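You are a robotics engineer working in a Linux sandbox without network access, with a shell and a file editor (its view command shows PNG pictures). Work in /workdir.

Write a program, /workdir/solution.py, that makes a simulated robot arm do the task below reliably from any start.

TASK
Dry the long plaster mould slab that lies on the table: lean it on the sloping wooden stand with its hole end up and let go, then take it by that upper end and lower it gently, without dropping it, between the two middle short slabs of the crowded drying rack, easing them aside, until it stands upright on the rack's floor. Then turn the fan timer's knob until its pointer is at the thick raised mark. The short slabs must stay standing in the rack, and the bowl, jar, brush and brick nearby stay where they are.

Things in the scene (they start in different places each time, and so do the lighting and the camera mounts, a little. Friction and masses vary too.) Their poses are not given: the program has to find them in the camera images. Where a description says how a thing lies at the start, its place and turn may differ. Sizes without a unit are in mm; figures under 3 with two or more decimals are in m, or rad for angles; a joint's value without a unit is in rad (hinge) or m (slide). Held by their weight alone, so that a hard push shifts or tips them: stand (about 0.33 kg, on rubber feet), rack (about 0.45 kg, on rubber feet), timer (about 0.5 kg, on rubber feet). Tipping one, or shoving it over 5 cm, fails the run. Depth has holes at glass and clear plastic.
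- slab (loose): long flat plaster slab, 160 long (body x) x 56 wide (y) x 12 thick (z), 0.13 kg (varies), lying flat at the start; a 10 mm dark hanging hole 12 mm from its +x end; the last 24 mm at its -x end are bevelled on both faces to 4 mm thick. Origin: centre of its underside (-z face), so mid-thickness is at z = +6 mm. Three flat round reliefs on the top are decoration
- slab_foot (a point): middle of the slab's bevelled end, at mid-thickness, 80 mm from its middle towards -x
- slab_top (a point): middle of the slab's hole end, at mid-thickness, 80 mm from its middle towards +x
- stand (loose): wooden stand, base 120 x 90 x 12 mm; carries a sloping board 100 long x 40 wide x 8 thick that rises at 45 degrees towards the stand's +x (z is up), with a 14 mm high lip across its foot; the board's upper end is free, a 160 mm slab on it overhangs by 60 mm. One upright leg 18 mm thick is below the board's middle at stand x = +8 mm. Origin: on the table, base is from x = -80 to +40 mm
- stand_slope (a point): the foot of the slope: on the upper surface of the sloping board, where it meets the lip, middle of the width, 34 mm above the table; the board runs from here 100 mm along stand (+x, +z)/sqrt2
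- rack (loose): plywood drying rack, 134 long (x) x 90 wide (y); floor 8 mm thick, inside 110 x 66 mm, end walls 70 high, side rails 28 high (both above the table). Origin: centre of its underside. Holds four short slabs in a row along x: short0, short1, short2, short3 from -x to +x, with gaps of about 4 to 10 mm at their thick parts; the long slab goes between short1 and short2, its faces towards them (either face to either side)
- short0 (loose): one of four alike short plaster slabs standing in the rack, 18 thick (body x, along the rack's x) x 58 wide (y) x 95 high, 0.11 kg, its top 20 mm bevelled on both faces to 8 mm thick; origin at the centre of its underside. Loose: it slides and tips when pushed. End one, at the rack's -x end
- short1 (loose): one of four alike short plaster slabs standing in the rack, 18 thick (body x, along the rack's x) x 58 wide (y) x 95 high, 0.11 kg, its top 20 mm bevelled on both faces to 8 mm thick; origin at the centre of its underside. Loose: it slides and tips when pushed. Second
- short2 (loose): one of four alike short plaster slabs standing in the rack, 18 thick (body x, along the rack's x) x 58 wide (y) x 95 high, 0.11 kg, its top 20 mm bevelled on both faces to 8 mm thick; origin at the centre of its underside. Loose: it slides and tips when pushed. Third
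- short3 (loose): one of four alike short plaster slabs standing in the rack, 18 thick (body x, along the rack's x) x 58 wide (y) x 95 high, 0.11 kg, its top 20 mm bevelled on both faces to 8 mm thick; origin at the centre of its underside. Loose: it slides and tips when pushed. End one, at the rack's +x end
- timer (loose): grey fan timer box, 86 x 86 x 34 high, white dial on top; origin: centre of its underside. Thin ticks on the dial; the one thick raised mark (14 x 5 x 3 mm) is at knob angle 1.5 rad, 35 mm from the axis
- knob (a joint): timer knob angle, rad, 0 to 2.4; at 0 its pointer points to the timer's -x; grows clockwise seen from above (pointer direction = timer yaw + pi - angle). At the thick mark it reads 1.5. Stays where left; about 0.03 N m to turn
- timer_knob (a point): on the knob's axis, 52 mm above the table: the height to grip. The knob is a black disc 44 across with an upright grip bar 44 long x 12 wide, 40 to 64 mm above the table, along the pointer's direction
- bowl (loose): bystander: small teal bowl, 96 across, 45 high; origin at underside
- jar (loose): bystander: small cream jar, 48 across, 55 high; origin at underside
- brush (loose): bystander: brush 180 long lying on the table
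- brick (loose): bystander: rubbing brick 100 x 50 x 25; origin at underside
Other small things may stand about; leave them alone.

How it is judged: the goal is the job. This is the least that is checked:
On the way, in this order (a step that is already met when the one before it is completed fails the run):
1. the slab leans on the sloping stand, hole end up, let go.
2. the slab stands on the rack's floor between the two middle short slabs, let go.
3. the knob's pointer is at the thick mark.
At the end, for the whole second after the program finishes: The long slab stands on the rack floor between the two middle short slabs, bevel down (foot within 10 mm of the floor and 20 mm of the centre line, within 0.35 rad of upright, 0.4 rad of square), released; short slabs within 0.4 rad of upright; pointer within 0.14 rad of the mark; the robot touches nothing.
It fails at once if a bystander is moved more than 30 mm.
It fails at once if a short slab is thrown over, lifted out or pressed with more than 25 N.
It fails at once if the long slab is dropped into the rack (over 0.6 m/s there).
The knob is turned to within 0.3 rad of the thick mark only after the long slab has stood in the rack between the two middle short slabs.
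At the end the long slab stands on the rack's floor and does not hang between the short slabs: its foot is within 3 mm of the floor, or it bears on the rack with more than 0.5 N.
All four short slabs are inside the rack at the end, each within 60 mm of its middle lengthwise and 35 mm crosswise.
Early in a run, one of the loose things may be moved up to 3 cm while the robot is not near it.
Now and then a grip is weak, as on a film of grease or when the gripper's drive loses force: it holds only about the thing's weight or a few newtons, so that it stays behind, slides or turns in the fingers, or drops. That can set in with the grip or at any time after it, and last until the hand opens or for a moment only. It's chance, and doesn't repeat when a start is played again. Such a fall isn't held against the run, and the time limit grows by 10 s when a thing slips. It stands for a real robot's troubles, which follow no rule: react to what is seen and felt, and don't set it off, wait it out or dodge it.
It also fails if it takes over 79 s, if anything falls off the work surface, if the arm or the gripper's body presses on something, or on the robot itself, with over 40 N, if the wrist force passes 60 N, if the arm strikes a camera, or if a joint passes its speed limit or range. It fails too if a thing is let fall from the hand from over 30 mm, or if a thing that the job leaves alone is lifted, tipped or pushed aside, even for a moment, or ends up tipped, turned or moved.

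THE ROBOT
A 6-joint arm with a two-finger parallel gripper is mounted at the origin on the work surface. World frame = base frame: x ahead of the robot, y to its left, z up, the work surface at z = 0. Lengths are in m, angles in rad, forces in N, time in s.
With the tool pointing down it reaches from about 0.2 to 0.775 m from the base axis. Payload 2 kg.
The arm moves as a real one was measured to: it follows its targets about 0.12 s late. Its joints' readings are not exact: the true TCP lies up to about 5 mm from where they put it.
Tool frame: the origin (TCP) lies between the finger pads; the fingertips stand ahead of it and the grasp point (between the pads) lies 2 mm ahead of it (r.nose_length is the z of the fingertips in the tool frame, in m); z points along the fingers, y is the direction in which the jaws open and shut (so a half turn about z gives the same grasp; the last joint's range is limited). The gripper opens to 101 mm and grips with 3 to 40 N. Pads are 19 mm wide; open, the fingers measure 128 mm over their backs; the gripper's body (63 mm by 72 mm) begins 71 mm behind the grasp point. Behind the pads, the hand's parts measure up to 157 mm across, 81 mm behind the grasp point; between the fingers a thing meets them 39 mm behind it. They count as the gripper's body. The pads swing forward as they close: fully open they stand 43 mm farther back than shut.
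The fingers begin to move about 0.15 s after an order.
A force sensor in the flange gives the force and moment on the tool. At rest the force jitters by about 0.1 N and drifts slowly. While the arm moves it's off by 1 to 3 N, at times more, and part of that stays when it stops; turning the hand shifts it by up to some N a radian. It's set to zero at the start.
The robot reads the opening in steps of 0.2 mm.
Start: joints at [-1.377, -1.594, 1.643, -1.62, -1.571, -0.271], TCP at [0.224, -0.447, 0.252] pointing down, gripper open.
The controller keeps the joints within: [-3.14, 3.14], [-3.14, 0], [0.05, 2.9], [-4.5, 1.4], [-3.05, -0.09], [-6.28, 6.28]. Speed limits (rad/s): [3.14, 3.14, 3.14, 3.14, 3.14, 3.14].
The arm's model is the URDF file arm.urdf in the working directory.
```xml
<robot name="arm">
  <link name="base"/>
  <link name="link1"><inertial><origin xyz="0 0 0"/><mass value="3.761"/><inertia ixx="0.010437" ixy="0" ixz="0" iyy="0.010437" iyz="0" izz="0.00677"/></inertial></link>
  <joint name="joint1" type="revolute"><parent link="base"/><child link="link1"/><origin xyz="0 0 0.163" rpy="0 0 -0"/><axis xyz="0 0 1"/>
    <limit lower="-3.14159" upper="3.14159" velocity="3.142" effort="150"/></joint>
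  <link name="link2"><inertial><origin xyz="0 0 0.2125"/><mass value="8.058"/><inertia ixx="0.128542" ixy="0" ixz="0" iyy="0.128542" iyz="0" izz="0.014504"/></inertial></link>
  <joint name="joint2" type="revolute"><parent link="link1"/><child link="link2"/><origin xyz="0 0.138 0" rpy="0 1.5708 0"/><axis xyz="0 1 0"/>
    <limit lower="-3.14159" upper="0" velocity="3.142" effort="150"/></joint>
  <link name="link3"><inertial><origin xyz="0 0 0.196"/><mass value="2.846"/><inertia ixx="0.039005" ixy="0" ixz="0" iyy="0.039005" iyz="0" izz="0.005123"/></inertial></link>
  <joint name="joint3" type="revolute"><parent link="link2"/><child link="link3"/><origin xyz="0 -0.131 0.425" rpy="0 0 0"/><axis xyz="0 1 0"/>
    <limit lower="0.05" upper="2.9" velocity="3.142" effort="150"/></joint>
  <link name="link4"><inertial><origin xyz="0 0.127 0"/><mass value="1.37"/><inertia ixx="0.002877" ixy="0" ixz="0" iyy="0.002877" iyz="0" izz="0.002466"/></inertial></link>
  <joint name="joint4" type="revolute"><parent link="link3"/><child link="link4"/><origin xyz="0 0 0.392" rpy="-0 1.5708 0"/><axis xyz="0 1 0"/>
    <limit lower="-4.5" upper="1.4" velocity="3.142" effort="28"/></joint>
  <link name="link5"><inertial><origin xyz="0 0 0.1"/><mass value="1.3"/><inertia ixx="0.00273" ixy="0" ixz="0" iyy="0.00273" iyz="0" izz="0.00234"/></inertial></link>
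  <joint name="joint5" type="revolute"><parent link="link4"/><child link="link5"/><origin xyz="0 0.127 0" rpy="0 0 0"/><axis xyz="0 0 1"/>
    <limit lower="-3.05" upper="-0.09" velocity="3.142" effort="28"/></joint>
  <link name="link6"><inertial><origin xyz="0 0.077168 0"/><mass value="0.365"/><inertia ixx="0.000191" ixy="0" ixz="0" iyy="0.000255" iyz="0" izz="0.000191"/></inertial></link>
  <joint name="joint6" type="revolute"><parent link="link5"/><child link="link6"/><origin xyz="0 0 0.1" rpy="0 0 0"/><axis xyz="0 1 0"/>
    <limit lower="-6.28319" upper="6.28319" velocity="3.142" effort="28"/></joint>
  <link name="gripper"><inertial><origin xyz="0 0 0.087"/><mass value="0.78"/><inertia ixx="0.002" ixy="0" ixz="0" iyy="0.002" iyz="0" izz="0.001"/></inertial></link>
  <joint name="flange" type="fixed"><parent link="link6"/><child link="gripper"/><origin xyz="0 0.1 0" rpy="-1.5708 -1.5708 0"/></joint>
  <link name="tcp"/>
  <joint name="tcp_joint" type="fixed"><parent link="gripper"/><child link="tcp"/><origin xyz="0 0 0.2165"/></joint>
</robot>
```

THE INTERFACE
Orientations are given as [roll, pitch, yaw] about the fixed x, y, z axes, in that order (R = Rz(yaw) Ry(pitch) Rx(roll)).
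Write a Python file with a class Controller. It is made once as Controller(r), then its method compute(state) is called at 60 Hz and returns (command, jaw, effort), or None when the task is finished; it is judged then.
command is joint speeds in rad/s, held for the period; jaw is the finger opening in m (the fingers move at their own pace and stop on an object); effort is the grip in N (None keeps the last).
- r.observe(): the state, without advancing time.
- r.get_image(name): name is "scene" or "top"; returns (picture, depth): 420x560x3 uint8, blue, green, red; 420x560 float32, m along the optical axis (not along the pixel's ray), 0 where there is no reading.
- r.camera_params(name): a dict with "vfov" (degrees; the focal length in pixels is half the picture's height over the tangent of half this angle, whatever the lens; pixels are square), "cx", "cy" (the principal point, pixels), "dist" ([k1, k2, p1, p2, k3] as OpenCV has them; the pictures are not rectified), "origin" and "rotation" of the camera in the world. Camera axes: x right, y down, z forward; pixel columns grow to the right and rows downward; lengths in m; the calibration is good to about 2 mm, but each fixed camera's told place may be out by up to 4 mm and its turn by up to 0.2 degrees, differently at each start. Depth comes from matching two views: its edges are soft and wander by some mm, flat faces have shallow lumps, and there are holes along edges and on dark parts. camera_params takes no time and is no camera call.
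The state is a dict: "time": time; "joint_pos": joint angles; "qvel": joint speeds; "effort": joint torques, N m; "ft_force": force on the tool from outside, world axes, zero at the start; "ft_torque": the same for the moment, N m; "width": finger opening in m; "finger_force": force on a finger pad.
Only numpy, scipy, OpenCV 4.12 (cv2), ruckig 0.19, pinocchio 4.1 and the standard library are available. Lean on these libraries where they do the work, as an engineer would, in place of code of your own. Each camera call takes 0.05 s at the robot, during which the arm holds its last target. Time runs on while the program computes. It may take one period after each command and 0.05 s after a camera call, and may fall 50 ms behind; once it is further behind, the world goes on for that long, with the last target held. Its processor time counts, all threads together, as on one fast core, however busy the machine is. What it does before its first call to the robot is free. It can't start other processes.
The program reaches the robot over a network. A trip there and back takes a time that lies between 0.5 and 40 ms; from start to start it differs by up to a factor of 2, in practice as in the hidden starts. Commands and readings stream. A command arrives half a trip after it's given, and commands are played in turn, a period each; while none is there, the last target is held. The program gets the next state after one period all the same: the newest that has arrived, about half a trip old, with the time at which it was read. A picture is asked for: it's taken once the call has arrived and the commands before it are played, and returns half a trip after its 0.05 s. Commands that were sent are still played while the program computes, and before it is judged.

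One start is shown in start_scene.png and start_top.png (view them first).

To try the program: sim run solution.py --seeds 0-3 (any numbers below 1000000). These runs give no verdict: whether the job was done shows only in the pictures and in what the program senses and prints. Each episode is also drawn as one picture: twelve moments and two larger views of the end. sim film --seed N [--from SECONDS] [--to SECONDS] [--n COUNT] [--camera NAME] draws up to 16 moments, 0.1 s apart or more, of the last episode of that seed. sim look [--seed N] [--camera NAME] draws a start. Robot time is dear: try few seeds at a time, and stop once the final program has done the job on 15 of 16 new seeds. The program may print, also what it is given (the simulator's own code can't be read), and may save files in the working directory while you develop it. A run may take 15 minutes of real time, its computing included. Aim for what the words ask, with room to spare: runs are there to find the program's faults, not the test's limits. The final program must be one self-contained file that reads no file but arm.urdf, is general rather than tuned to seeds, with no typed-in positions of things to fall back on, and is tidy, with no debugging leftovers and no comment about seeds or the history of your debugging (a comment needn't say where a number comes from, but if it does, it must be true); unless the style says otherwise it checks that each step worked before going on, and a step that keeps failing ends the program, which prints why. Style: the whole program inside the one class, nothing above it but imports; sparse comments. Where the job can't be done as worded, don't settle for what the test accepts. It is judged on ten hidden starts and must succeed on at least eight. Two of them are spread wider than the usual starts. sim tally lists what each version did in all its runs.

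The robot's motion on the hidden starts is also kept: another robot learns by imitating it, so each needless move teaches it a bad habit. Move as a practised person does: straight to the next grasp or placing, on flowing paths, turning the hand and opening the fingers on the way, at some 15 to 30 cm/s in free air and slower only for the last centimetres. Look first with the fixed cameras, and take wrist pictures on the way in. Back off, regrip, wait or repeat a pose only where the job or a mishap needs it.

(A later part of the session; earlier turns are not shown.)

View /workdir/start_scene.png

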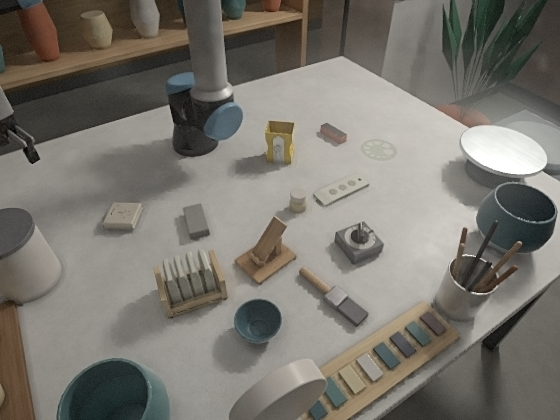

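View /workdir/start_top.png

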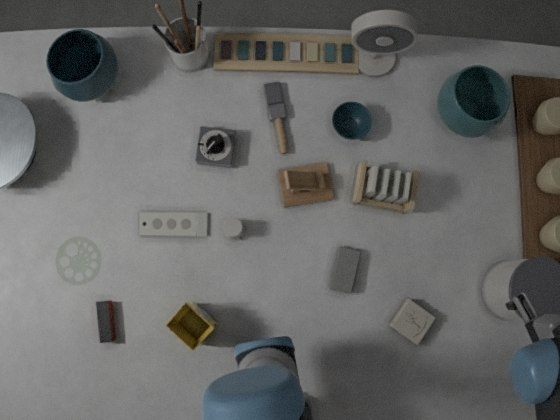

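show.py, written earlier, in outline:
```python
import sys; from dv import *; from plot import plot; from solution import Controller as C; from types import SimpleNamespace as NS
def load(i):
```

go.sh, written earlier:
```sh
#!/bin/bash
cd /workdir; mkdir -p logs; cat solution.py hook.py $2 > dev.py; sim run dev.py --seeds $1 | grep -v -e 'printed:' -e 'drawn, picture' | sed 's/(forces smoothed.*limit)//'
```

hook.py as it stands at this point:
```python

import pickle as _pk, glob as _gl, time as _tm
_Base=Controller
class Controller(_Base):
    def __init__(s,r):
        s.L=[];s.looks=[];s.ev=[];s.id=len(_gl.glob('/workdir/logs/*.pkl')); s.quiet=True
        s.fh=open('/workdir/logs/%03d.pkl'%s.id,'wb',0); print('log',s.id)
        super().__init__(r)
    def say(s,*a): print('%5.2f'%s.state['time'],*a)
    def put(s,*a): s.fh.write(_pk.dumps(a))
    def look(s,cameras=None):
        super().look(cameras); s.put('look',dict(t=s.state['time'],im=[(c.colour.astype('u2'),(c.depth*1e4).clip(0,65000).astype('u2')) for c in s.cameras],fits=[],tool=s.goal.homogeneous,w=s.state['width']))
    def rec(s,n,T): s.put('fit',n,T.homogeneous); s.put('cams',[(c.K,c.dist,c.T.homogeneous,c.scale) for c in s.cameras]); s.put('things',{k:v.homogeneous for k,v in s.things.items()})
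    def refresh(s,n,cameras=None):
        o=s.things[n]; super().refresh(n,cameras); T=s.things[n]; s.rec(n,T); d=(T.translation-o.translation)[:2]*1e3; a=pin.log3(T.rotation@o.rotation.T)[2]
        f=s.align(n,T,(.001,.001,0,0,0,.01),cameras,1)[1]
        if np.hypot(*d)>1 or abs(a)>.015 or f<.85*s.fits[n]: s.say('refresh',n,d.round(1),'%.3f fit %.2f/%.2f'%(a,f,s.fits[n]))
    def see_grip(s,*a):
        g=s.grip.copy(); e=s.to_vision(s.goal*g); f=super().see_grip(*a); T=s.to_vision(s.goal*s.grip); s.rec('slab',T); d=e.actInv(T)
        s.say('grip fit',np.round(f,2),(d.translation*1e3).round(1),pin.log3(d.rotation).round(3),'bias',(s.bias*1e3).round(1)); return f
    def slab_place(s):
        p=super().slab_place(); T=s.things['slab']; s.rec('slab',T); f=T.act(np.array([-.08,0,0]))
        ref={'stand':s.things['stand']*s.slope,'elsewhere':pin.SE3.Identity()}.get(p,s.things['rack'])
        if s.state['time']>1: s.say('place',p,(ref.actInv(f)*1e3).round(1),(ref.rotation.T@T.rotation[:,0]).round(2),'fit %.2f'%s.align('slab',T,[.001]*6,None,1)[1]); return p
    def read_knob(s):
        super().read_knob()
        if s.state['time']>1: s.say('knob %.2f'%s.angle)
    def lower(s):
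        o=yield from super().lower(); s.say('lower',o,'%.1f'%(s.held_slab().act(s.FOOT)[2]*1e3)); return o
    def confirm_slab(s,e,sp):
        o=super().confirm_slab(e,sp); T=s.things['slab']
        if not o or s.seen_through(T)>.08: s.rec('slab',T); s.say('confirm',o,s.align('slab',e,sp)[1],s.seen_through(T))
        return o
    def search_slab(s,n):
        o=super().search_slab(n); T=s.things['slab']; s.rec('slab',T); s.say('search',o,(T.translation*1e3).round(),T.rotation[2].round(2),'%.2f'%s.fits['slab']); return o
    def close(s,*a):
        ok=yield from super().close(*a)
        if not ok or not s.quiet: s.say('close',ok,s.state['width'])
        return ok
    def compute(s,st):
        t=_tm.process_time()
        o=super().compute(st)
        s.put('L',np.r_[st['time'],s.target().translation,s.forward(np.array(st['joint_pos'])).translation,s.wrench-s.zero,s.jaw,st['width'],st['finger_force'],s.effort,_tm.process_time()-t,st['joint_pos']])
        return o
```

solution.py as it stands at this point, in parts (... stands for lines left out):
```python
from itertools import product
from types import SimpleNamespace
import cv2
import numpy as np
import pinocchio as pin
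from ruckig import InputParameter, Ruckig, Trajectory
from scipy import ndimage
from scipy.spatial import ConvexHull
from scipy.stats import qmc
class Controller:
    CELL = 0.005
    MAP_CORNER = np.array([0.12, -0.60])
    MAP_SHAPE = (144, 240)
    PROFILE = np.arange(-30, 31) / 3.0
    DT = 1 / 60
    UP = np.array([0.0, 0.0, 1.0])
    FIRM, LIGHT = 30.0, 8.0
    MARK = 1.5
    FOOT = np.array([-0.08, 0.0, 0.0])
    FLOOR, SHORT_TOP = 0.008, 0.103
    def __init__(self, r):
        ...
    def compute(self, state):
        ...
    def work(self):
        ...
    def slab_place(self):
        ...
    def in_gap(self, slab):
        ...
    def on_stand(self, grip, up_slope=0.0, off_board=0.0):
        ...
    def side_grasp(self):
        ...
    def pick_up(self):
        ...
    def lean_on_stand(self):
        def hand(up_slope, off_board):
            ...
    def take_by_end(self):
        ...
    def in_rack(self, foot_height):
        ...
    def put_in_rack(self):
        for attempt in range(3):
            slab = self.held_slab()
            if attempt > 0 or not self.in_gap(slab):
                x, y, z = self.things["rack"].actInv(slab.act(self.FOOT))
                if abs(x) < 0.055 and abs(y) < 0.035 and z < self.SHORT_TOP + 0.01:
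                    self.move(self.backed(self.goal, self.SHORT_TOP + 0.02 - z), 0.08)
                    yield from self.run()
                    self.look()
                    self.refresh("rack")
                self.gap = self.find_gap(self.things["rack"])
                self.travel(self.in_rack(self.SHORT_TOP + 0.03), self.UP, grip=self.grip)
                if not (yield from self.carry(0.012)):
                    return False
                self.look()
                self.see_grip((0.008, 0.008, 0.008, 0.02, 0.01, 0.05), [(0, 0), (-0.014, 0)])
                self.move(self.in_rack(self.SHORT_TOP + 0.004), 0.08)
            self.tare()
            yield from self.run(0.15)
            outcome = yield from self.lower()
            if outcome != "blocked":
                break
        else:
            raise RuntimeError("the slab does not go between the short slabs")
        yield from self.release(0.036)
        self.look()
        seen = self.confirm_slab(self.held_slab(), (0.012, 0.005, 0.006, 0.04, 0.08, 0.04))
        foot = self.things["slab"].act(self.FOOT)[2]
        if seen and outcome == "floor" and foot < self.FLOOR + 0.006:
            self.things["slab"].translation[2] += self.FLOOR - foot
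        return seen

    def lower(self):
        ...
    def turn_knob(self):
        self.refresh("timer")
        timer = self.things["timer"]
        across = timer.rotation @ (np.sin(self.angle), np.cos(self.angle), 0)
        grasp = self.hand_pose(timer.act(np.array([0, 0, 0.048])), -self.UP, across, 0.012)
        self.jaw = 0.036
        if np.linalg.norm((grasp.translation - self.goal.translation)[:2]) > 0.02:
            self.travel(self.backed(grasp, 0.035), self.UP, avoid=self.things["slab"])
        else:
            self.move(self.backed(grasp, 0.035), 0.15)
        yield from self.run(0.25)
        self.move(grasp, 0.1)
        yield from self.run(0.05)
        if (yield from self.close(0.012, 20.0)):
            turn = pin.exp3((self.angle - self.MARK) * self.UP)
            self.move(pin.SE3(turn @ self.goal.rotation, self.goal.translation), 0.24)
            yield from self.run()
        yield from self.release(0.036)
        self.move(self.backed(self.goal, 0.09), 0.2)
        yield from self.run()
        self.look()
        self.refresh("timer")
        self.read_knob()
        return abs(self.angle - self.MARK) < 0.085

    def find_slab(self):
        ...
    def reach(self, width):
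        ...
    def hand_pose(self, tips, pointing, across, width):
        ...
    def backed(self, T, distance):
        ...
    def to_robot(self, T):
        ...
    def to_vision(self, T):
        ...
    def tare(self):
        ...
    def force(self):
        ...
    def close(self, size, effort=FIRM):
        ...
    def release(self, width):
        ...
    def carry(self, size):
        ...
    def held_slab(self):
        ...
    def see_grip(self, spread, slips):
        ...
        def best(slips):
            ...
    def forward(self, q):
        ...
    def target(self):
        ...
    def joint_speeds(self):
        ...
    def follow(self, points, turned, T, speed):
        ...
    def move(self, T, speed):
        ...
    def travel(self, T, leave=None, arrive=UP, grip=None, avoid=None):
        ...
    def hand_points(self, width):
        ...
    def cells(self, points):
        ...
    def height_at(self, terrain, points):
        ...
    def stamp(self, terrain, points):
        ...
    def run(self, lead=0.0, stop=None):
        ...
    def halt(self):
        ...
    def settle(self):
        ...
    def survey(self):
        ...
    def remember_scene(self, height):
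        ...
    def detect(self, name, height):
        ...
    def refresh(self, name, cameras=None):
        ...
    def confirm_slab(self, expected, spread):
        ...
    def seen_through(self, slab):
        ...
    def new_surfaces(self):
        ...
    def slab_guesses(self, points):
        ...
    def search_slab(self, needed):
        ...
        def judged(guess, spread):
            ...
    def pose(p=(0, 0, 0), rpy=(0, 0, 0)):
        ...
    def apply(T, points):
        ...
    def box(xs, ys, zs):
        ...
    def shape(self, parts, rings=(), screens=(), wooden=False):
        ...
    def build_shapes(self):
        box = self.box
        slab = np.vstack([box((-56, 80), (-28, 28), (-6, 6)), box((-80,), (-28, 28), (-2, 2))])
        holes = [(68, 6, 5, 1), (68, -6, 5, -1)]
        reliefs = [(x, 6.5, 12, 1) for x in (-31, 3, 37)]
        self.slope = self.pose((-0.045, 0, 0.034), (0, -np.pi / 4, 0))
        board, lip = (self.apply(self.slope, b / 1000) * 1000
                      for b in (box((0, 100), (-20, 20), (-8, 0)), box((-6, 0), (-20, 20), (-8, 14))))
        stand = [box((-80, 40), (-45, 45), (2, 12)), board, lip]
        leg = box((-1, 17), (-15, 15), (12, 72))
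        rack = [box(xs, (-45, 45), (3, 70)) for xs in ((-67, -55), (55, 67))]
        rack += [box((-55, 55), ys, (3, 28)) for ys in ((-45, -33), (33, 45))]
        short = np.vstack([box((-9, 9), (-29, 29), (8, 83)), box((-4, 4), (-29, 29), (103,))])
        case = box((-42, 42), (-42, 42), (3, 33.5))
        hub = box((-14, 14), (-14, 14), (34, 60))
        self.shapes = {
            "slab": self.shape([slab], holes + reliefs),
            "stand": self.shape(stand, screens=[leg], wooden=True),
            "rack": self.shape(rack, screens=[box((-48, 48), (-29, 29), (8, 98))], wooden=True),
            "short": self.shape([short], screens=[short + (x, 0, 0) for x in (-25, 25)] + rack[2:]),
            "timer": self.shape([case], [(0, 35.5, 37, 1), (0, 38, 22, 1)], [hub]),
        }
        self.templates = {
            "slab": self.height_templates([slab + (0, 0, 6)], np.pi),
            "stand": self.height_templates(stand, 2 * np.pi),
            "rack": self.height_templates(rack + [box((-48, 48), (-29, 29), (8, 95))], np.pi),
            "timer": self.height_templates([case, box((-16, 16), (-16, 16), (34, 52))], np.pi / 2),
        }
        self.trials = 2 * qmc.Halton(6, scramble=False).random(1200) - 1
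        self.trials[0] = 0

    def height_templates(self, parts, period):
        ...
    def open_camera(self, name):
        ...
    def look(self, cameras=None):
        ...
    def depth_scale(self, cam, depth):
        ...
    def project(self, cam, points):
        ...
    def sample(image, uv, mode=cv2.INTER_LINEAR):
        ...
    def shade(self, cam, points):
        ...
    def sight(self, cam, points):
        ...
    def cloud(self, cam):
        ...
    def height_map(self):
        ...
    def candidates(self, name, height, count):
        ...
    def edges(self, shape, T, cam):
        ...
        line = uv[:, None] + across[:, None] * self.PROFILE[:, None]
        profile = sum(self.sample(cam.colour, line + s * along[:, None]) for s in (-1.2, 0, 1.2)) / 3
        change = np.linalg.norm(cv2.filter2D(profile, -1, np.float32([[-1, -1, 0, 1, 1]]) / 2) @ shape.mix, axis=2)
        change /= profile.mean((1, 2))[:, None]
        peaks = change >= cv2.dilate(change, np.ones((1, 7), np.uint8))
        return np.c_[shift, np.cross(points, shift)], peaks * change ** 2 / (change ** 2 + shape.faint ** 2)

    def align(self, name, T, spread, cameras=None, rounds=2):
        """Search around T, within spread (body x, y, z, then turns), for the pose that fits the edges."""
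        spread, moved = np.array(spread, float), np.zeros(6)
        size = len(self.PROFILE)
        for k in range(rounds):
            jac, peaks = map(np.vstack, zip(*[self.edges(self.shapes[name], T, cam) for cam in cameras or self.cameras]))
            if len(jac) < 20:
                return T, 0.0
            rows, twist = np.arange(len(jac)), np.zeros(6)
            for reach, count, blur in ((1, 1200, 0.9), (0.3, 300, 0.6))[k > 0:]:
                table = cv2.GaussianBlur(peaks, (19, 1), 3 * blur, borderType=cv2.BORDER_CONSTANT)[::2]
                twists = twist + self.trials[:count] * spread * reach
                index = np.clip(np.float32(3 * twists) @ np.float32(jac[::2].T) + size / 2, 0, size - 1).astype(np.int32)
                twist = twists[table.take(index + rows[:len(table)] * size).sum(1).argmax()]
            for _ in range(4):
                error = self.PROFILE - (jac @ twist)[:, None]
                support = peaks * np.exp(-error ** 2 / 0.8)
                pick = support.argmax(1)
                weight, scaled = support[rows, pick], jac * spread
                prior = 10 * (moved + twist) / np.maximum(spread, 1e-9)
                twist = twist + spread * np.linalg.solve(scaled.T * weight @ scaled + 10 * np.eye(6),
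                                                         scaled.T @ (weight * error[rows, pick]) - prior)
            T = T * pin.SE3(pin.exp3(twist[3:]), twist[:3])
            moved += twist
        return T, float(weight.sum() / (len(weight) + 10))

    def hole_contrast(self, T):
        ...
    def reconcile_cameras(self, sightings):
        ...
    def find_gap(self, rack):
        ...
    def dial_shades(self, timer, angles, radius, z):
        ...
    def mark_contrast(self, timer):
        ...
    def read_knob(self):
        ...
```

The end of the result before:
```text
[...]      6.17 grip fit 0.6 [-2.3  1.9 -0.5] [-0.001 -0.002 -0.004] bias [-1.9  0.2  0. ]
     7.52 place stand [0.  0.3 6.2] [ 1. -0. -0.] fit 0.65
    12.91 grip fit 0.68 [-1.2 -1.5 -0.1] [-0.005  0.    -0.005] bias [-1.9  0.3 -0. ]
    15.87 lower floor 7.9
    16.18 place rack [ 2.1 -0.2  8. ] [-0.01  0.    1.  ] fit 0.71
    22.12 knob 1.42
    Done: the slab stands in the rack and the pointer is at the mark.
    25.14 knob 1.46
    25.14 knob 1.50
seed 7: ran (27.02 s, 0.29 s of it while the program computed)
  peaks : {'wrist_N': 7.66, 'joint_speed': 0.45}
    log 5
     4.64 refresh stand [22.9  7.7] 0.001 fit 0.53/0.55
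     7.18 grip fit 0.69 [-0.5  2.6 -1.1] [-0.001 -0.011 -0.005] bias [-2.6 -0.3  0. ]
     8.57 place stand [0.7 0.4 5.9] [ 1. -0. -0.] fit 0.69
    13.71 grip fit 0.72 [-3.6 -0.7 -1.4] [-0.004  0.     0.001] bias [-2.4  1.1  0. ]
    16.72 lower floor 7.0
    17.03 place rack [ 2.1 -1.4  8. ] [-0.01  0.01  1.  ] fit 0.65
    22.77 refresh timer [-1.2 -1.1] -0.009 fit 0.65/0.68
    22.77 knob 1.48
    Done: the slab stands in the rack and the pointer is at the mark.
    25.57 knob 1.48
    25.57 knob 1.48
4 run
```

```bash
cd /workdir; python - <<'E'
s=open('solution.py').read()
s=s.replace('''        if (yield from self.close(0.012, 20.0)):
''','''        square = yield from self.close(0.012, 20.0)
        if square:
''').replace('''0.24)
            yield from self.run()
''','''0.24)
            yield from self.run()
            square = abs(self.state["width"] - 0.012) < 0.001 and self.state["finger_force"] > 10
''').replace("return abs(self.angle - self.MARK) < 0.085","return abs(self.angle - self.MARK) < (0.13 if square else 0.05)")
open('solution.py','w').write(s)
h=open('hook.py').read()
h=h.replace("        s.fh=open('/workdir/logs/%03d.pkl'%s.id,'wb',0); print('log',s.id)","""        while 1:
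            try: s.fh=open('/workdir/logs/%03d.pkl'%s.id,'xb',0); break
            except FileExistsError: s.id+=1
        print('log',s.id)""")
open('hook.py','w').write(h)
E
./go.sh 8-19
```

```text
seed 8: ran (23.84 s, 0.23 s of it while the program computed)
  peaks : {'wrist_N': 10.39, 'joint_speed': 0.45}
    log 10
     3.48 refresh slab [17.   4.4] -0.003 fit 0.69/0.69
     7.08 grip fit 0.69 [-0.3 -0.3 -0.8] [-0.002 -0.01  -0.007] bias [0.3 0.  0. ]
     8.53 place stand [0.8 0.5 5.8] [ 1. -0. -0.] fit 0.70
    13.55 grip fit 0.71 [-1.5  0.2 -1.5] [ 0.     0.003 -0.003] bias [ 0.6  1.7 -0. ]
    16.21 lower floor 10.7
    16.54 place rack [-0.6 -0.5  8. ] [ 0.02 -0.    1.  ] fit 0.65
    22.36 refresh timer [-0.8 -0.9] -0.002 fit 0.62/0.67
    22.36 knob 1.52
    Done: the slab stands in the rack and the pointer is at the mark.
seed 9: ran (23.88 s, 0.24 s of it while the program computed)
  peaks : {'wrist_N': 9.96, 'joint_speed': 0.45}
    log 9
     3.38 refresh slab [-12.9  19.9] -0.006 fit 0.71/0.76
     6.94 grip fit 0.7 [-1.3  0.2 -1.8] [-0.002 -0.012 -0.005] bias [-0.2 -0.   0. ]
     8.35 place stand [ 1.4 -0.2  6.2] [ 1. -0.  0.] fit 0.71
    13.43 grip fit 0.7 [-4.3 -0.5 -2.4] [-0.002  0.002  0.   ] bias [ 0.5  2.5 -0. ]
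    16.39 lower floor 7.6
    16.73 place rack [1.1 0.6 8. ] [-0. -0.  1.] fit 0.64
    22.41 refresh timer [-0.9 -1.1] -0.002 fit 0.73/0.73
    22.41 knob 1.48
    Done: the slab stands in the rack and the pointer is at the mark.
seed 10: ran (23.23 s, 0.29 s of it while the program computed)
  peaks : {'wrist_N': 9.06, 'joint_speed': 0.48}
    log 11
     4.51 refresh stand [-14.1  10.4] 0.007 fit 0.48/0.49
     6.72 grip fit 0.63 [-2.3 -0.3 -1.5] [-0.003 -0.018 -0.005] bias [0.3 0.1 0. ]
     8.17 place stand [-0.8  0.1  5.9] [ 1. -0. -0.] fit 0.66
    13.18 grip fit 0.72 [-1.4 -0.5 -2. ] [-0.007  0.002 -0.005] bias [ 0.5  2.2 -0. ]
    16.07 lower floor 8.6
    16.40 place rack [ 1.6 -0.8  8. ] [-0.01  0.01  1.  ] fit 0.71
    21.74 knob 1.48
    Done: the slab stands in the rack and the pointer is at the mark.
seed 11: ran (23.87 s, 0.25 s of it while the program computed)
  peaks : {'wrist_N': 9.5, 'joint_speed': 0.53}
    log 8
     3.42 refresh slab [  6.2 -20.9] -0.003 fit 0.70/0.66
     6.74 grip fit 0.7 [1.5 4.6 0.9] [-0.003 -0.008 -0.007] bias [-4.6  0.8  0. ]
     8.12 place stand [0.5 0.6 5.5] [1. 0. 0.] fit 0.69
    13.36 grip fit 0.66 [-2.  -0.8 -0.3] [-0.006 -0.001 -0.003] bias [-4.6  1.1 -0. ]
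    16.43 lower floor 7.0
    16.76 place rack [ 2.3 -0.   8. ] [-0.01  0.    1.  ] fit 0.66
    22.38 refresh timer [-0.9 -1.5] -0.006 fit 0.70/0.76
    22.38 knob 1.52
    Done: the slab stands in the rack and the pointer is at the mark.
seed 12: ran (23.31 s, 0.24 s of it while the program computed)
  peaks : {'wrist_N': 7.58, 'joint_speed': 0.48}
    log 13
     3.41 refresh slab [20.8  8.8] 0.007 fit 0.71/0.78
     6.67 grip fit 0.71 [-1.6  1.6 -1.1] [-0.003 -0.011 -0.005] bias [-1.6  0.1  0. ]
     8.05 place stand [1.1 1.1 5.5] [ 1.   -0.01  0.  ] fit 0.73
    13.18 grip fit 0.77 [-7.  -0.2 -3. ] [-0.003  0.003  0.01 ] bias [-1.6  3.3 -0. ]
    16.40 lower floor 4.7
    16.72 place rack [-0.8  1.2  8. ] [-0. -0.  1.] fit 0.68
    21.85 knob 1.48
    Done: the slab stands in the rack and the pointer is at the mark.
seed 13: ran (31.34 s, 0.28 s of it while the program computed)
  peaks : {'wrist_N': 20.63, 'joint_speed': 0.44}
    log 12
     4.49 refresh stand [ 14.1 -20.1] 0.001 fit 0.55/0.53
     6.77 grip fit 0.68 [-1.7  2.9 -0.4] [-0.002 -0.007 -0.004] bias [-2.8  0.8  0. ]
     8.09 place stand [1.2 0.3 5.6] [ 1. -0.  0.] fit 0.69
    13.14 grip fit 0.6 [-10.2   4.4  -3.7] [-0.002 -0.002  0.008] bias [-3.4  4.3 -0. ]
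    15.22 lower blocked 21.6
    17.46 grip fit 0.63 [0.6 0.5 0.2] [-0.    -0.    -0.003] bias [-3.4  4.1  0. ]
    19.68 lower blocked 20.2
    21.94 grip fit 0.65 [-6.9  7.5 -2.5] [-0.001 -0.001  0.002] bias [-3.9  6.5 -0. ]
    24.27 lower floor 14.3
    24.58 place rack [ 2.1 -0.6  8. ] [-0.08  0.01  1.  ] fit 0.55
    29.89 refresh timer [ 1.1 -0.5] -0.009 fit 0.72/0.76
    29.89 knob 1.48
    Done: the slab stands in the rack and the pointer is at the mark.
seed 14: ran (23.33 s, 0.25 s of it while the program computed)
  peaks : {'wrist_N': 10.72, 'joint_speed': 0.43}
    log 14
     4.47 refresh stand [-14.9   4.9] -0.004 fit 0.53/0.54
     6.53 refresh stand [ 0.5 -0.1] -0.002 fit 0.41/0.54
     6.53 grip fit 0.67 [-3.7  3.3 -1.9] [-0.003 -0.004 -0.003] bias [-3.3 -0.2  0. ]
     7.89 place stand [ 0.5 -0.1  5.9] [ 1.  0. -0.] fit 0.71
    13.17 grip fit 0.66 [-4.  -1.  -3.2] [ 0.     0.003 -0.003] bias [-2.4  3.   0. ]
    16.09 lower floor 8.1
    16.43 place rack [0.5 0.3 8. ] [0.01 0.   1.  ] fit 0.54
    21.84 refresh timer [-1.2 -0.4] -0.008 fit 0.68/0.75
    21.84 knob 1.46
    Done: the slab stands in the rack and the pointer is at the mark.
seed 15: ran (23.85 s, 0.23 s of it while the program computed)
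  peaks : {'wrist_N': 8.65, 'joint_speed': 0.45}
    log 15
     3.29 refresh slab [-11.5 -23.5] 0.004 fit 0.68/0.73
     6.67 grip fit 0.7 [-1.4  2.3 -0.7] [-0.003 -0.012 -0.007] bias [-2.3  0.3  0. ]
     8.02 place stand [1.1 0.4 6.5] [ 1. -0. -0.] fit 0.72
    13.07 grip fit 0.61 [-7.9  2.7 -3.2] [-0.001 -0.001  0.011] bias [-2.9  3.4 -0. ]
    16.36 lower slipped 3.9
    16.68 place rack [1.5 0.4 4.9] [-0. -0.  1.] fit 0.66
    22.38 knob 1.50
    Done: the slab stands in the rack and the pointer is at the mark.
seed 16: ran (23.8 s, 0.23 s of it while the program computed)
  peaks : {'wrist_N': 5.29, 'joint_speed': 0.44}
    log 16
     6.65 grip fit 0.62 [-1.7  1.6 -0.9] [-0.003 -0.006 -0.004] bias [-1.5 -0.2  0. ]
     8.03 place stand [0.  0.2 5.7] [1.   0.01 0.  ] fit 0.69
    13.03 grip fit 0.61 [-6.7  1.5 -2. ] [-0.002  0.002  0.004] bias [-1.8  1.9 -0. ]
    16.34 lower slipped 3.9
    16.66 place rack [2.2 0.  4.8] [-0.  0.  1.] fit 0.67
    22.34 knob 1.50
    Done: the slab stands in the rack and the pointer is at the mark.
seed 17: ran (23.33 s, 0.26 s of it while the program computed)
  peaks : {'wrist_N': 11.52, 'joint_speed': 0.53}
    log 17
     4.43 refresh stand [15.3 16.1] -0.007 fit 0.55/0.54
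     6.48 grip fit 0.63 [-1.6  2.3 -2.1] [-0.001 -0.007 -0.005] bias [-2.3 -0.3  0. ]
     7.90 place stand [-0.1 -0.2  6. ] [ 1.  0. -0.] fit 0.63
    13.28 grip fit 0.58 [ 0.3 -0.6 -2.9] [-0.004  0.001 -0.001] bias [-2.5  2.7 -0. ]
    15.90 lower floor 11.8
    16.23 place rack [ 1.4 -1.1  8. ] [-0.01  0.    1.  ] fit 0.70
    21.83 knob 1.54
    Done: the slab stands in the rack and the pointer is at the mark.
seed 18: ran (23.11 s, 0.29 s of it while the program computed)
  peaks : {'wrist_N': 7.52, 'joint_speed': 0.43}
    log 18
     4.28 refresh stand [15.9 -1.5] 0.002 fit 0.51/0.52
     6.35 refresh stand [0.9 0.2] -0.008 fit 0.42/0.52
     6.35 grip fit 0.69 [-2.5  0.3 -2.8] [-0.003 -0.015 -0.007] bias [-0.3 -0.   0. ]
     7.78 place stand [0.2 0.  5.5] [ 1. -0. -0.] fit 0.72
    12.89 grip fit 0.7 [-2.5 -2.1 -2.4] [-0.     0.001 -0.005] bias [-0.6  2.4 -0. ]
    15.77 lower floor 8.3
    16.08 place rack [ 1.9 -0.3  8. ] [-0.  0.  1.] fit 0.72
    21.66 knob 1.46
    Done: the slab stands in the rack and the pointer is at the mark.
seed 19: ran (23.91 s, 0.28 s of it while the program computed)
  peaks : {'wrist_N': 9.87, 'joint_speed': 0.45}
    log 19
     4.67 refresh stand [-28.2   0.5] -0.008 fit 0.55/0.55
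     7.07 grip fit 0.63 [-1.7  0.2 -2.2] [-0.002 -0.01  -0.005] bias [-0.2 -0.   0. ]
     8.50 place stand [-0.3 -0.4  5.7] [ 1.    0.01 -0.  ] fit 0.65
    13.60 grip fit 0.62 [ 0.6 -0.2 -3.3] [-0.006  0.003  0.002] bias [-0.   3.5 -0. ]
    16.22 lower floor 11.2
    16.53 place rack [ 0.7 -0.7  8. ] [-0.01  0.    1.  ] fit 0.72
    22.45 refresh timer [-1.6 -1.9] -0.014 fit 0.67/0.74
    22.45 knob 1.48
    Done: the slab stands in the rack and the pointer is at the mark.
12 run
```

```bash
cd /workdir; python - <<'E'
from show import *
ims=[]
for i in (12,13,15,16,17,19):
    c,L,lk=load(i); k=[l for l in lk if 12.5<l['t']<14][0]; setim(c,k); T=pin.SE3(k['fits'][-1][1])
    for cam in c.cameras:
        a=tile(c,cam,[('slab',T)],4,54); sh=c.shapes['slab']; c.shapes['slab']=c.shape([c.box((0,1),(0,1),(0,1))]); b=tile(c,cam,[('slab',T)],4,54); c.shapes['slab']=sh; ims+=[a,b]
cv2.imwrite('c.png',grid(ims[:16],4))
E
```

View /workdir/c.png

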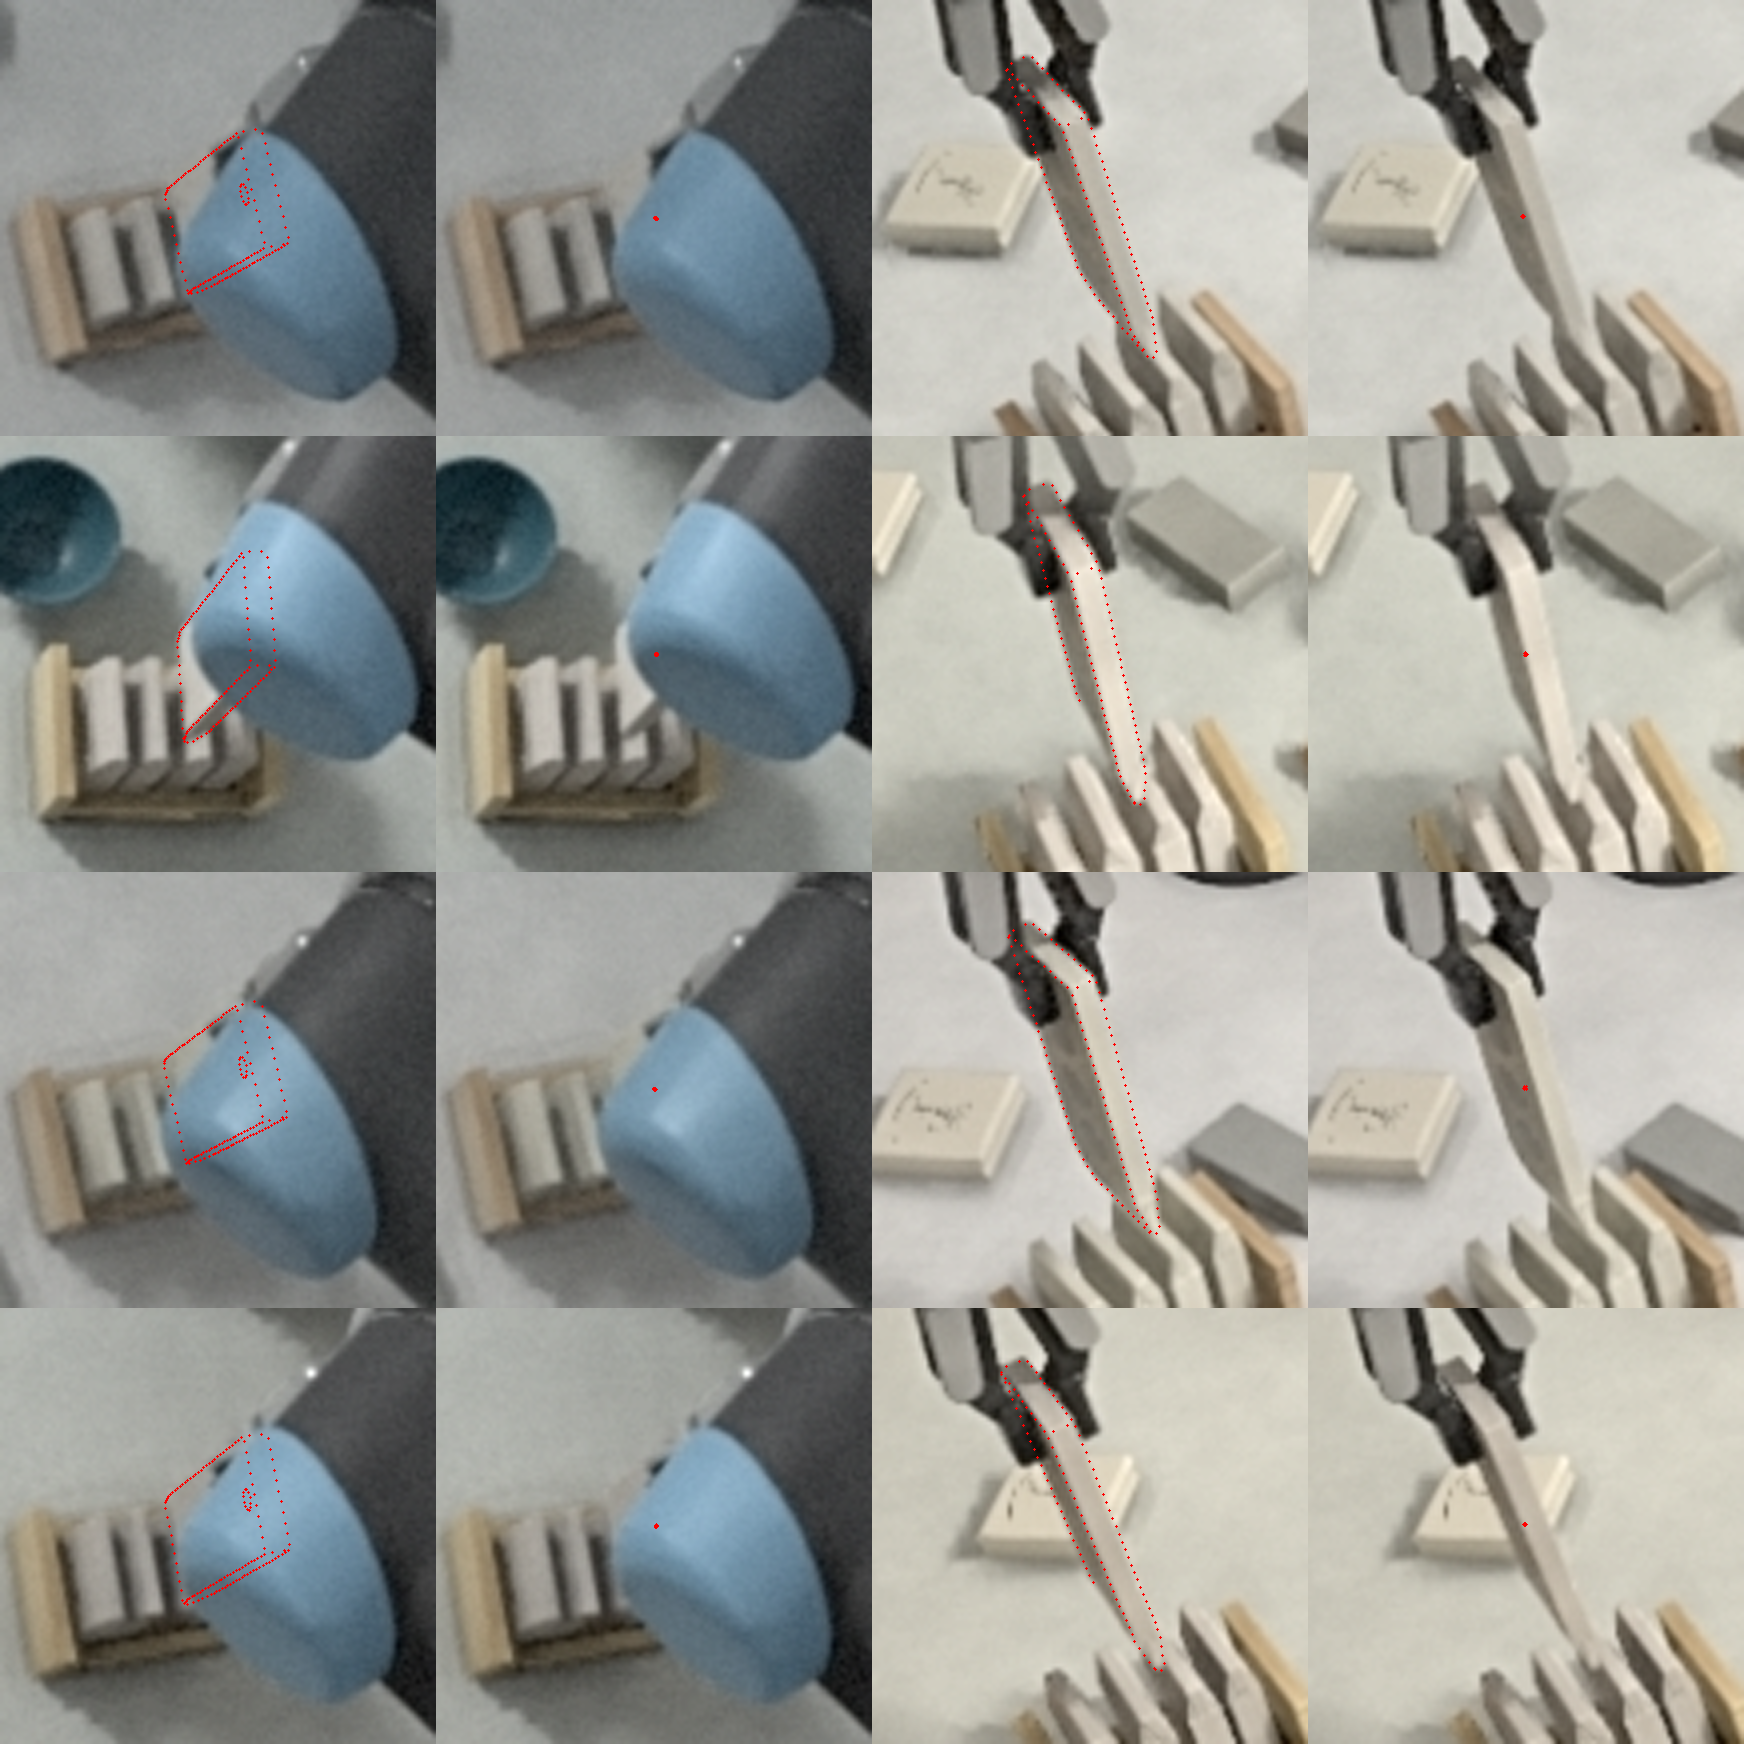

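```bash
cd /workdir; python - <<'E'
from show import *
c,L,lk=load(12); ims=[]
for k in lk[-2:]:
    setim(c,k); T=pin.SE3(k['things']['slab']); ims+=[tile(c,cam,[('slab',T)],4,54) for cam in c.cameras]
cv2.imwrite('c.png',grid(ims,4))
T2,f=c.align('slab',T,(.025,.01,.005,.05,.08,.05)); print(pin.SE3(k['things']['rack']).actInv(T2.act(c.FOOT)),f)
E
python show.py 12 13 26
```

View /workdir/c.png

View /workdir/a.png

```text
[-0.00053557  0.0116647   0.02825632] 0.45116775299800554
```

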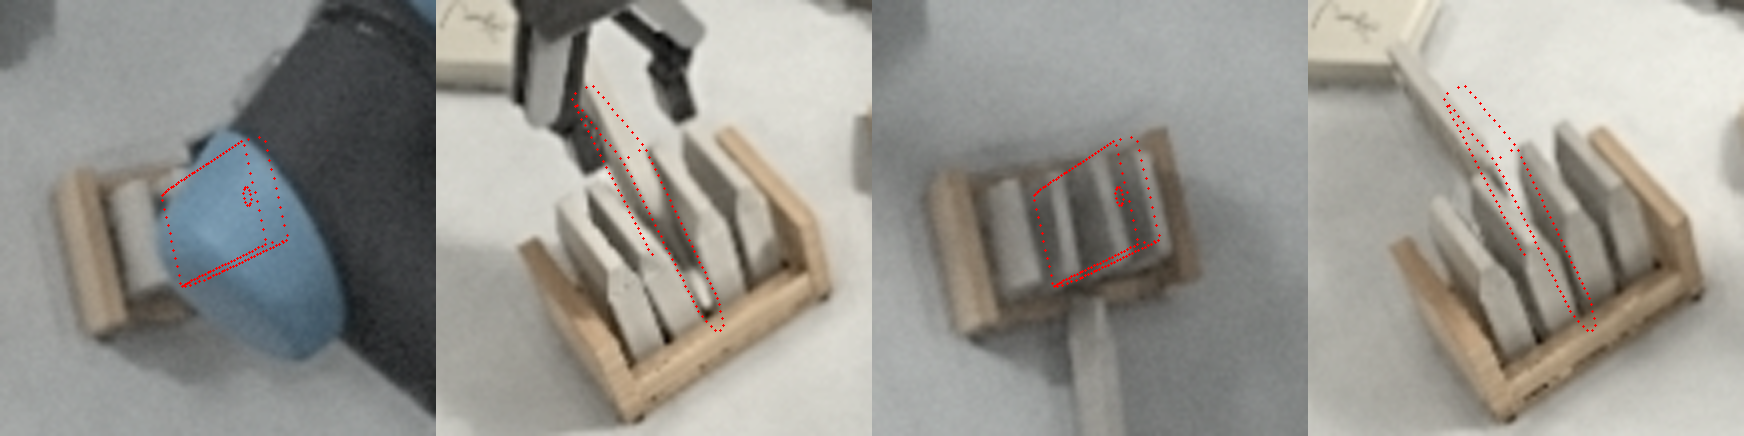

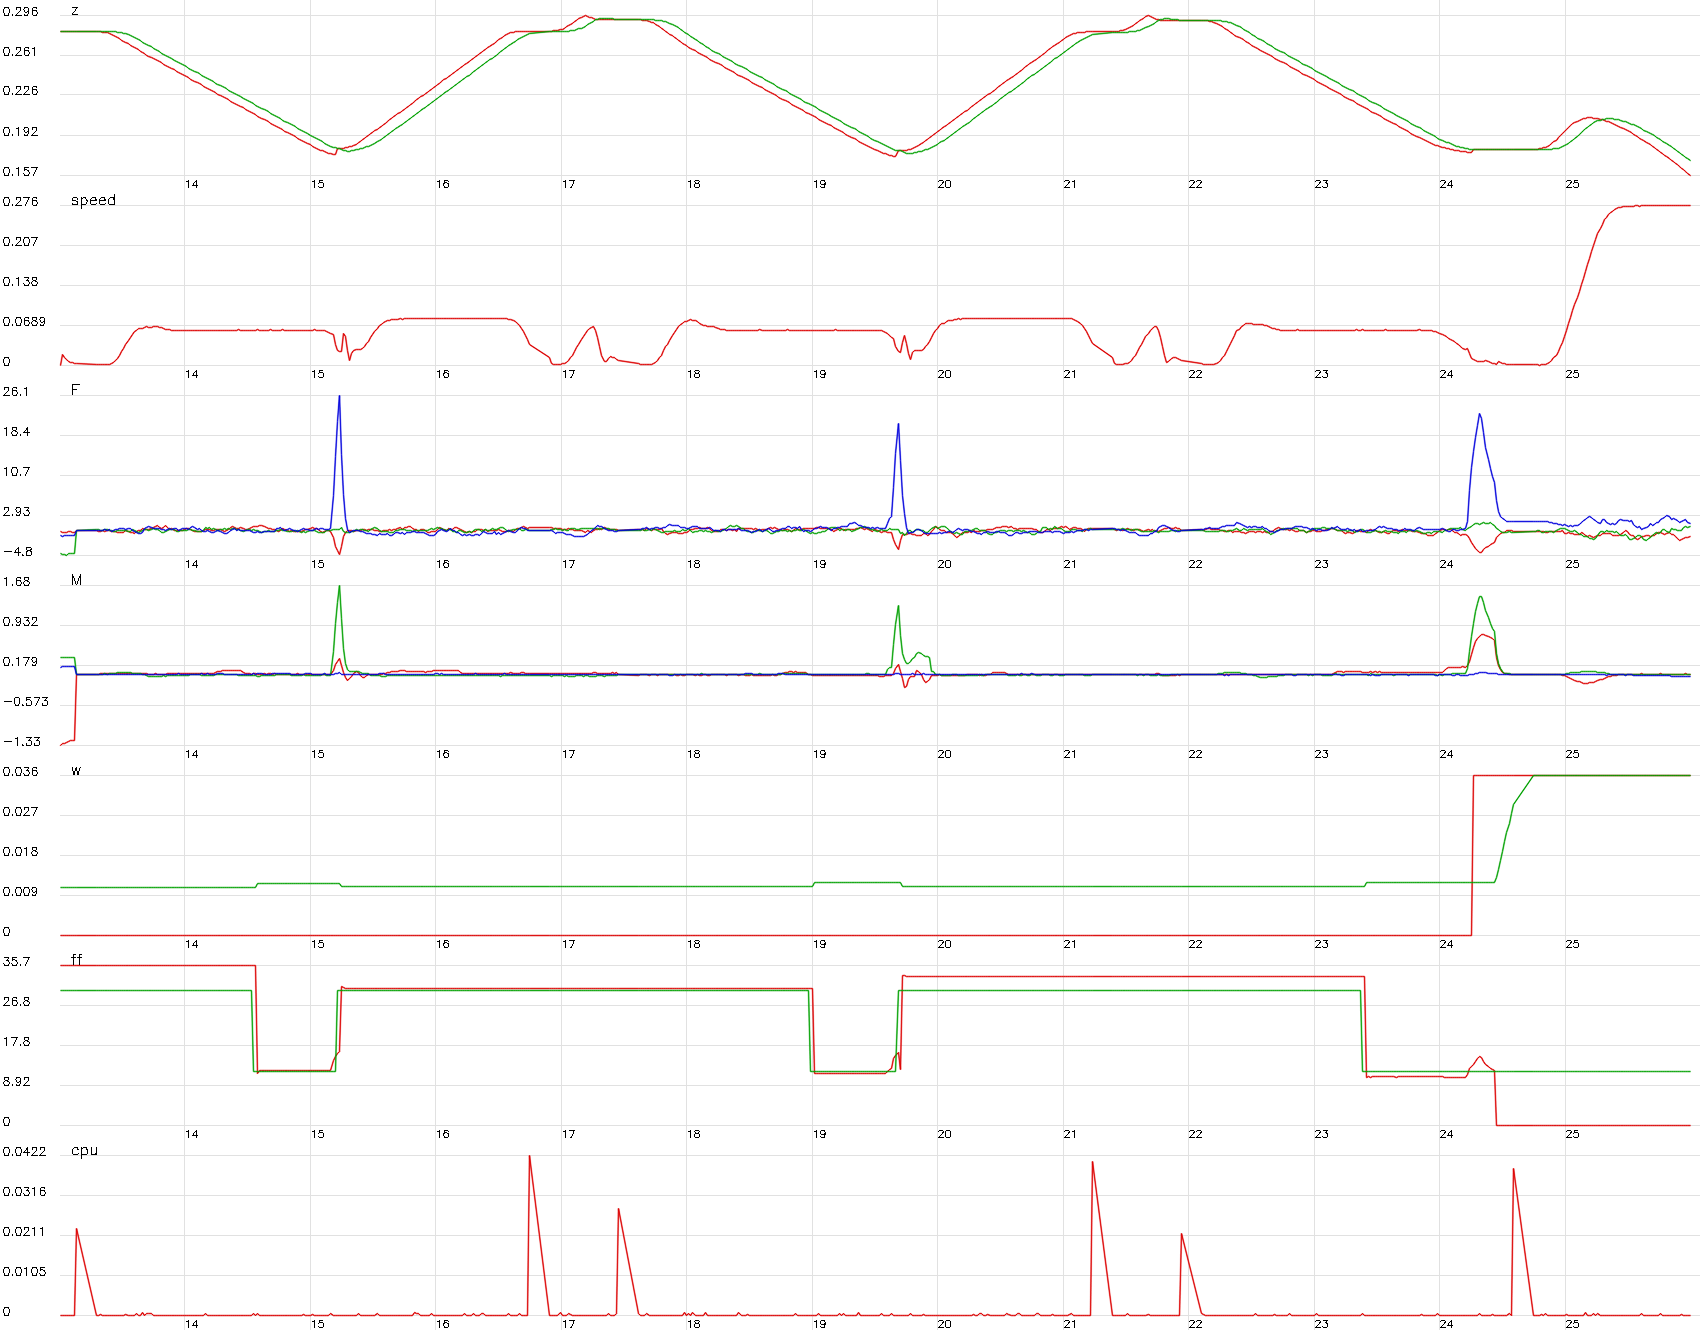

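```bash
cd /workdir; cat > ed.py <<'E'
s=open('solution.py').read()
def between(a,b,new):
    global s
    i=s.index(a); j=s.index(b,i) if b else len(s); s=s[:i]+new+s[j:]
def rep(a,b):
    global s
    assert s.count(a)==1,(s.count(a),a)
    s=s.replace(a,b)
def save(): open('solution.py','w').write(s)
E
python - <<'E'
from ed import *
rep("def align(self, name, T, spread, cameras=None, rounds=2):","def align(self, name, T, spread, cameras=None, rounds=2, pivot=np.zeros(3)):")
rep("            rows, twist =","            jac[:, 3:] -= np.cross(pivot, jac[:, :3])\n            rows, twist =")
rep("            T = T * pin.SE3(pin.exp3(twist[3:]), twist[:3])\n","            turn = pin.exp3(twist[3:])\n            T = T * pin.SE3(turn, twist[:3] + pivot - turn @ pivot)\n")
rep('''        self.templates = {''','''        upper = self.shapes["slab top"] = self.shape([slab], holes)
        keep = upper.points[:, 0] > 0.018
        upper.points, upper.tangents, upper.facing = upper.points[keep], upper.tangents[keep], upper.facing[keep]
        self.templates = {''')
save()
E
cat > t5.py <<'E'
from show import *
from itertools import product
for i in [1,2,3,4,5,7]+list(range(8,20)):
    c,L,lk=load(i); j=[k for k,l in enumerate(lk) if l['tool'][2,3]>.25 and l['t']>1][0]
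    b=pin.SE3(np.eye(3),np.array([-.0018,.001,-.001]))
    grip=(b*pin.SE3(lk[j-1]['tool'])).actInv(pin.SE3(lk[j-1]['things']['slab'])); grip.translation[1]=0
    e=b*pin.SE3(lk[j]['tool'])*grip; setim(c,lk[j]); pv=np.array([.06,0,0])
    T0,f0=c.align('slab',e*c.pose((-.001,0,0)),(.003,.0007,.006,.01,.004,.004),pivot=pv)
    T1,f1=max((c.align('slab',e*c.pose((x,0,0)),(.007,.0007,.006,.01,.004,.1),pivot=pv) for x in(0,-.011,-.022)),key=lambda m:m[1])
    o=[]
    for D in (c.pose((.008,0,0)),c.pose((.016,0,0)),c.pose(pv)*c.pose(rpy=(0,0,.06))*c.pose(-pv)): o.append(f1-c.align('slab',e*D,(.003,.0007,.006,.01,.004,.004),pivot=pv)[1])
    print(i,(e.actInv(T0).translation*1e3).round(1),'%.2f'%f0,(e.actInv(T1).translation*1e3).round(1),'%.2f %.3f'%(f1-f0,pin.log3(e.actInv(T1).rotation)[2]),np.round(o,2),end=' | ')
    k=[l for l in lk if l['t']>20 and l['tool'][0,3]>.4][0]; setim(c,k); rack=pin.SE3(k['things']['rack']); e=pin.SE3(k['things']['slab']); top=np.array([.07,0,0])
    T,f=c.align('slab top',e,(.008,.006,.008,.04,.02,.02),pivot=top); T,f=c.align('slab top',T,(.003,.003,.003,.03,.02,.02),pivot=top)
    print((rack.actInv(T.act(np.array([.08,0,0])))*1e3).round(1),'%.2f %.2f'%(f,c.seen_through(T)),[len(c.edges(c.shapes['slab top'],T,cam)[0]) for cam in c.cameras])
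E
OMP_NUM_THREADS=1 python t5.py
```

```text
1 [-1.6 -0.1 -1.7] 0.60 [-3.9 -0.3 -1.6] 0.04 0.005 [0.08 0.13 0.11] | [  0.7  -1.6 164.9] 0.62 0.00 [62, 63]
2 [-1.3 -0.  -0.6] 0.71 [-1.3 -0.2 -0.6] 0.00 0.003 [0.14 0.18 0.06] | [  0.7   0.3 168. ] 0.62 0.00 [62, 62]
3 [-1.3 -0.3 -0.5] 0.65 [-1.4 -0.9 -0.4] 0.01 0.012 [0.08 0.12 0.13] | [ -0.9  -0.6 168.5] 0.56 0.00 [74, 63]
4 [-0.8 -0.3 -2.9] 0.51 [-0.4 -1.5 -2.8] 0.05 0.023 [0.06 0.09 0.04] | [ 1.400e+00 -1.000e-01  1.677e+02] 0.62 0.00 [74, 63]
5 [-2.1 -0.2 -0. ] 0.69 [-3.1 -0.9 -0. ] 0.02 0.012 [0.12 0.15 0.14] | [  0.7   0.5 168.1] 0.70 0.00 [62, 62]
7 [-2.  -0.1 -0.5] 0.67 [-3.2 -0.8 -0.3] 0.03 0.012 [0.12 0.12 0.14] | [  0.3  -0.  168.4] 0.69 0.06 [62, 63]
8 [-1.6 -0.1 -0.2] 0.64 [-2.1 -0.4 -0.1] 0.01 0.007 [0.11 0.16 0.15] | [ 4.000e-01 -1.000e-01  1.682e+02] 0.69 0.00 [62, 62]
9 [-2.  -0.1 -1.8] 0.66 [-3.6 -0.5 -1.8] 0.04 0.008 [0.16 0.2  0.13] | [  0.6   0.7 168. ] 0.61 0.00 [62, 62]
10 [-0.9  0.  -0.8] 0.70 [-0.7  0.2 -0.8] -0.01 -0.004 [0.08 0.14 0.07] | [  1.3  -0.8 167.8] 0.62 0.00 [62, 63]
11 [-1.2  0.  -1.2] 0.69 [-1.2  0.3 -1.3] 0.00 -0.005 [0.06 0.06 0.09] | [ -0.7   0.4 167.8] 0.68 0.00 [62, 64]
12 [-1.5 -0.  -2.1] 0.48 [-6.2 -0.3 -2.3] 0.05 0.006 [0.09 0.12 0.05] | [268.  -42.9 154.7] 0.15 1.00 [74, 74]
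13 [-1.6 -0.1 -2.1] 0.73 [-5.6 -0.3 -2.1] 0.02 0.005 [0.17 0.19 0.16] | [ -1.9  -0.  167.3] 0.76 0.05 [62, 62]
14 [-1.3 -0.2 -1.5] 0.59 [-3.8 -0.8 -1.5] 0.06 0.012 [0.14 0.2  0.12] | [  1.7   0.2 167.7] 0.61 0.00 [62, 62]
15 [-2.  -0.1 -1.2] 0.58 [-2.1 -0.7 -1. ] 0.02 0.012 [0.13 0.18 0.04] | [  0.2  -3.8 167.2] 0.71 0.00 [62, 62]
16 [-1.   0.  -0.4] 0.62 [-1.   0.1 -0.4] -0.01 -0.001 [0.05 0.1  0.05] | [  2.1  -1.7 166.9] 0.66 0.00 [62, 62]
17 [-0.5 -0.1 -1.8] 0.56 [ 0.8 -0.6 -1.7] -0.01 0.009 [0.05 0.1  0.08] | [ 1.00e-01 -3.00e-01  1.68e+02] 0.64 0.03 [74, 62]
18 [-1.6 -0.1 -1.4] 0.66 [-2.1 -0.9 -1.4] 0.02 0.014 [0.18 0.22 0.09] | [  2.    0.6 166. ] 0.64 0.00 [62, 62]
19 [-1.  -0.  -2.2] 0.61 [ 1.  -0.2 -2.2] -0.01 0.003 [0.02 0.07 0.03] | [ -0.3  -0.3 168.1] 0.72 0.03 [62, 63]
```

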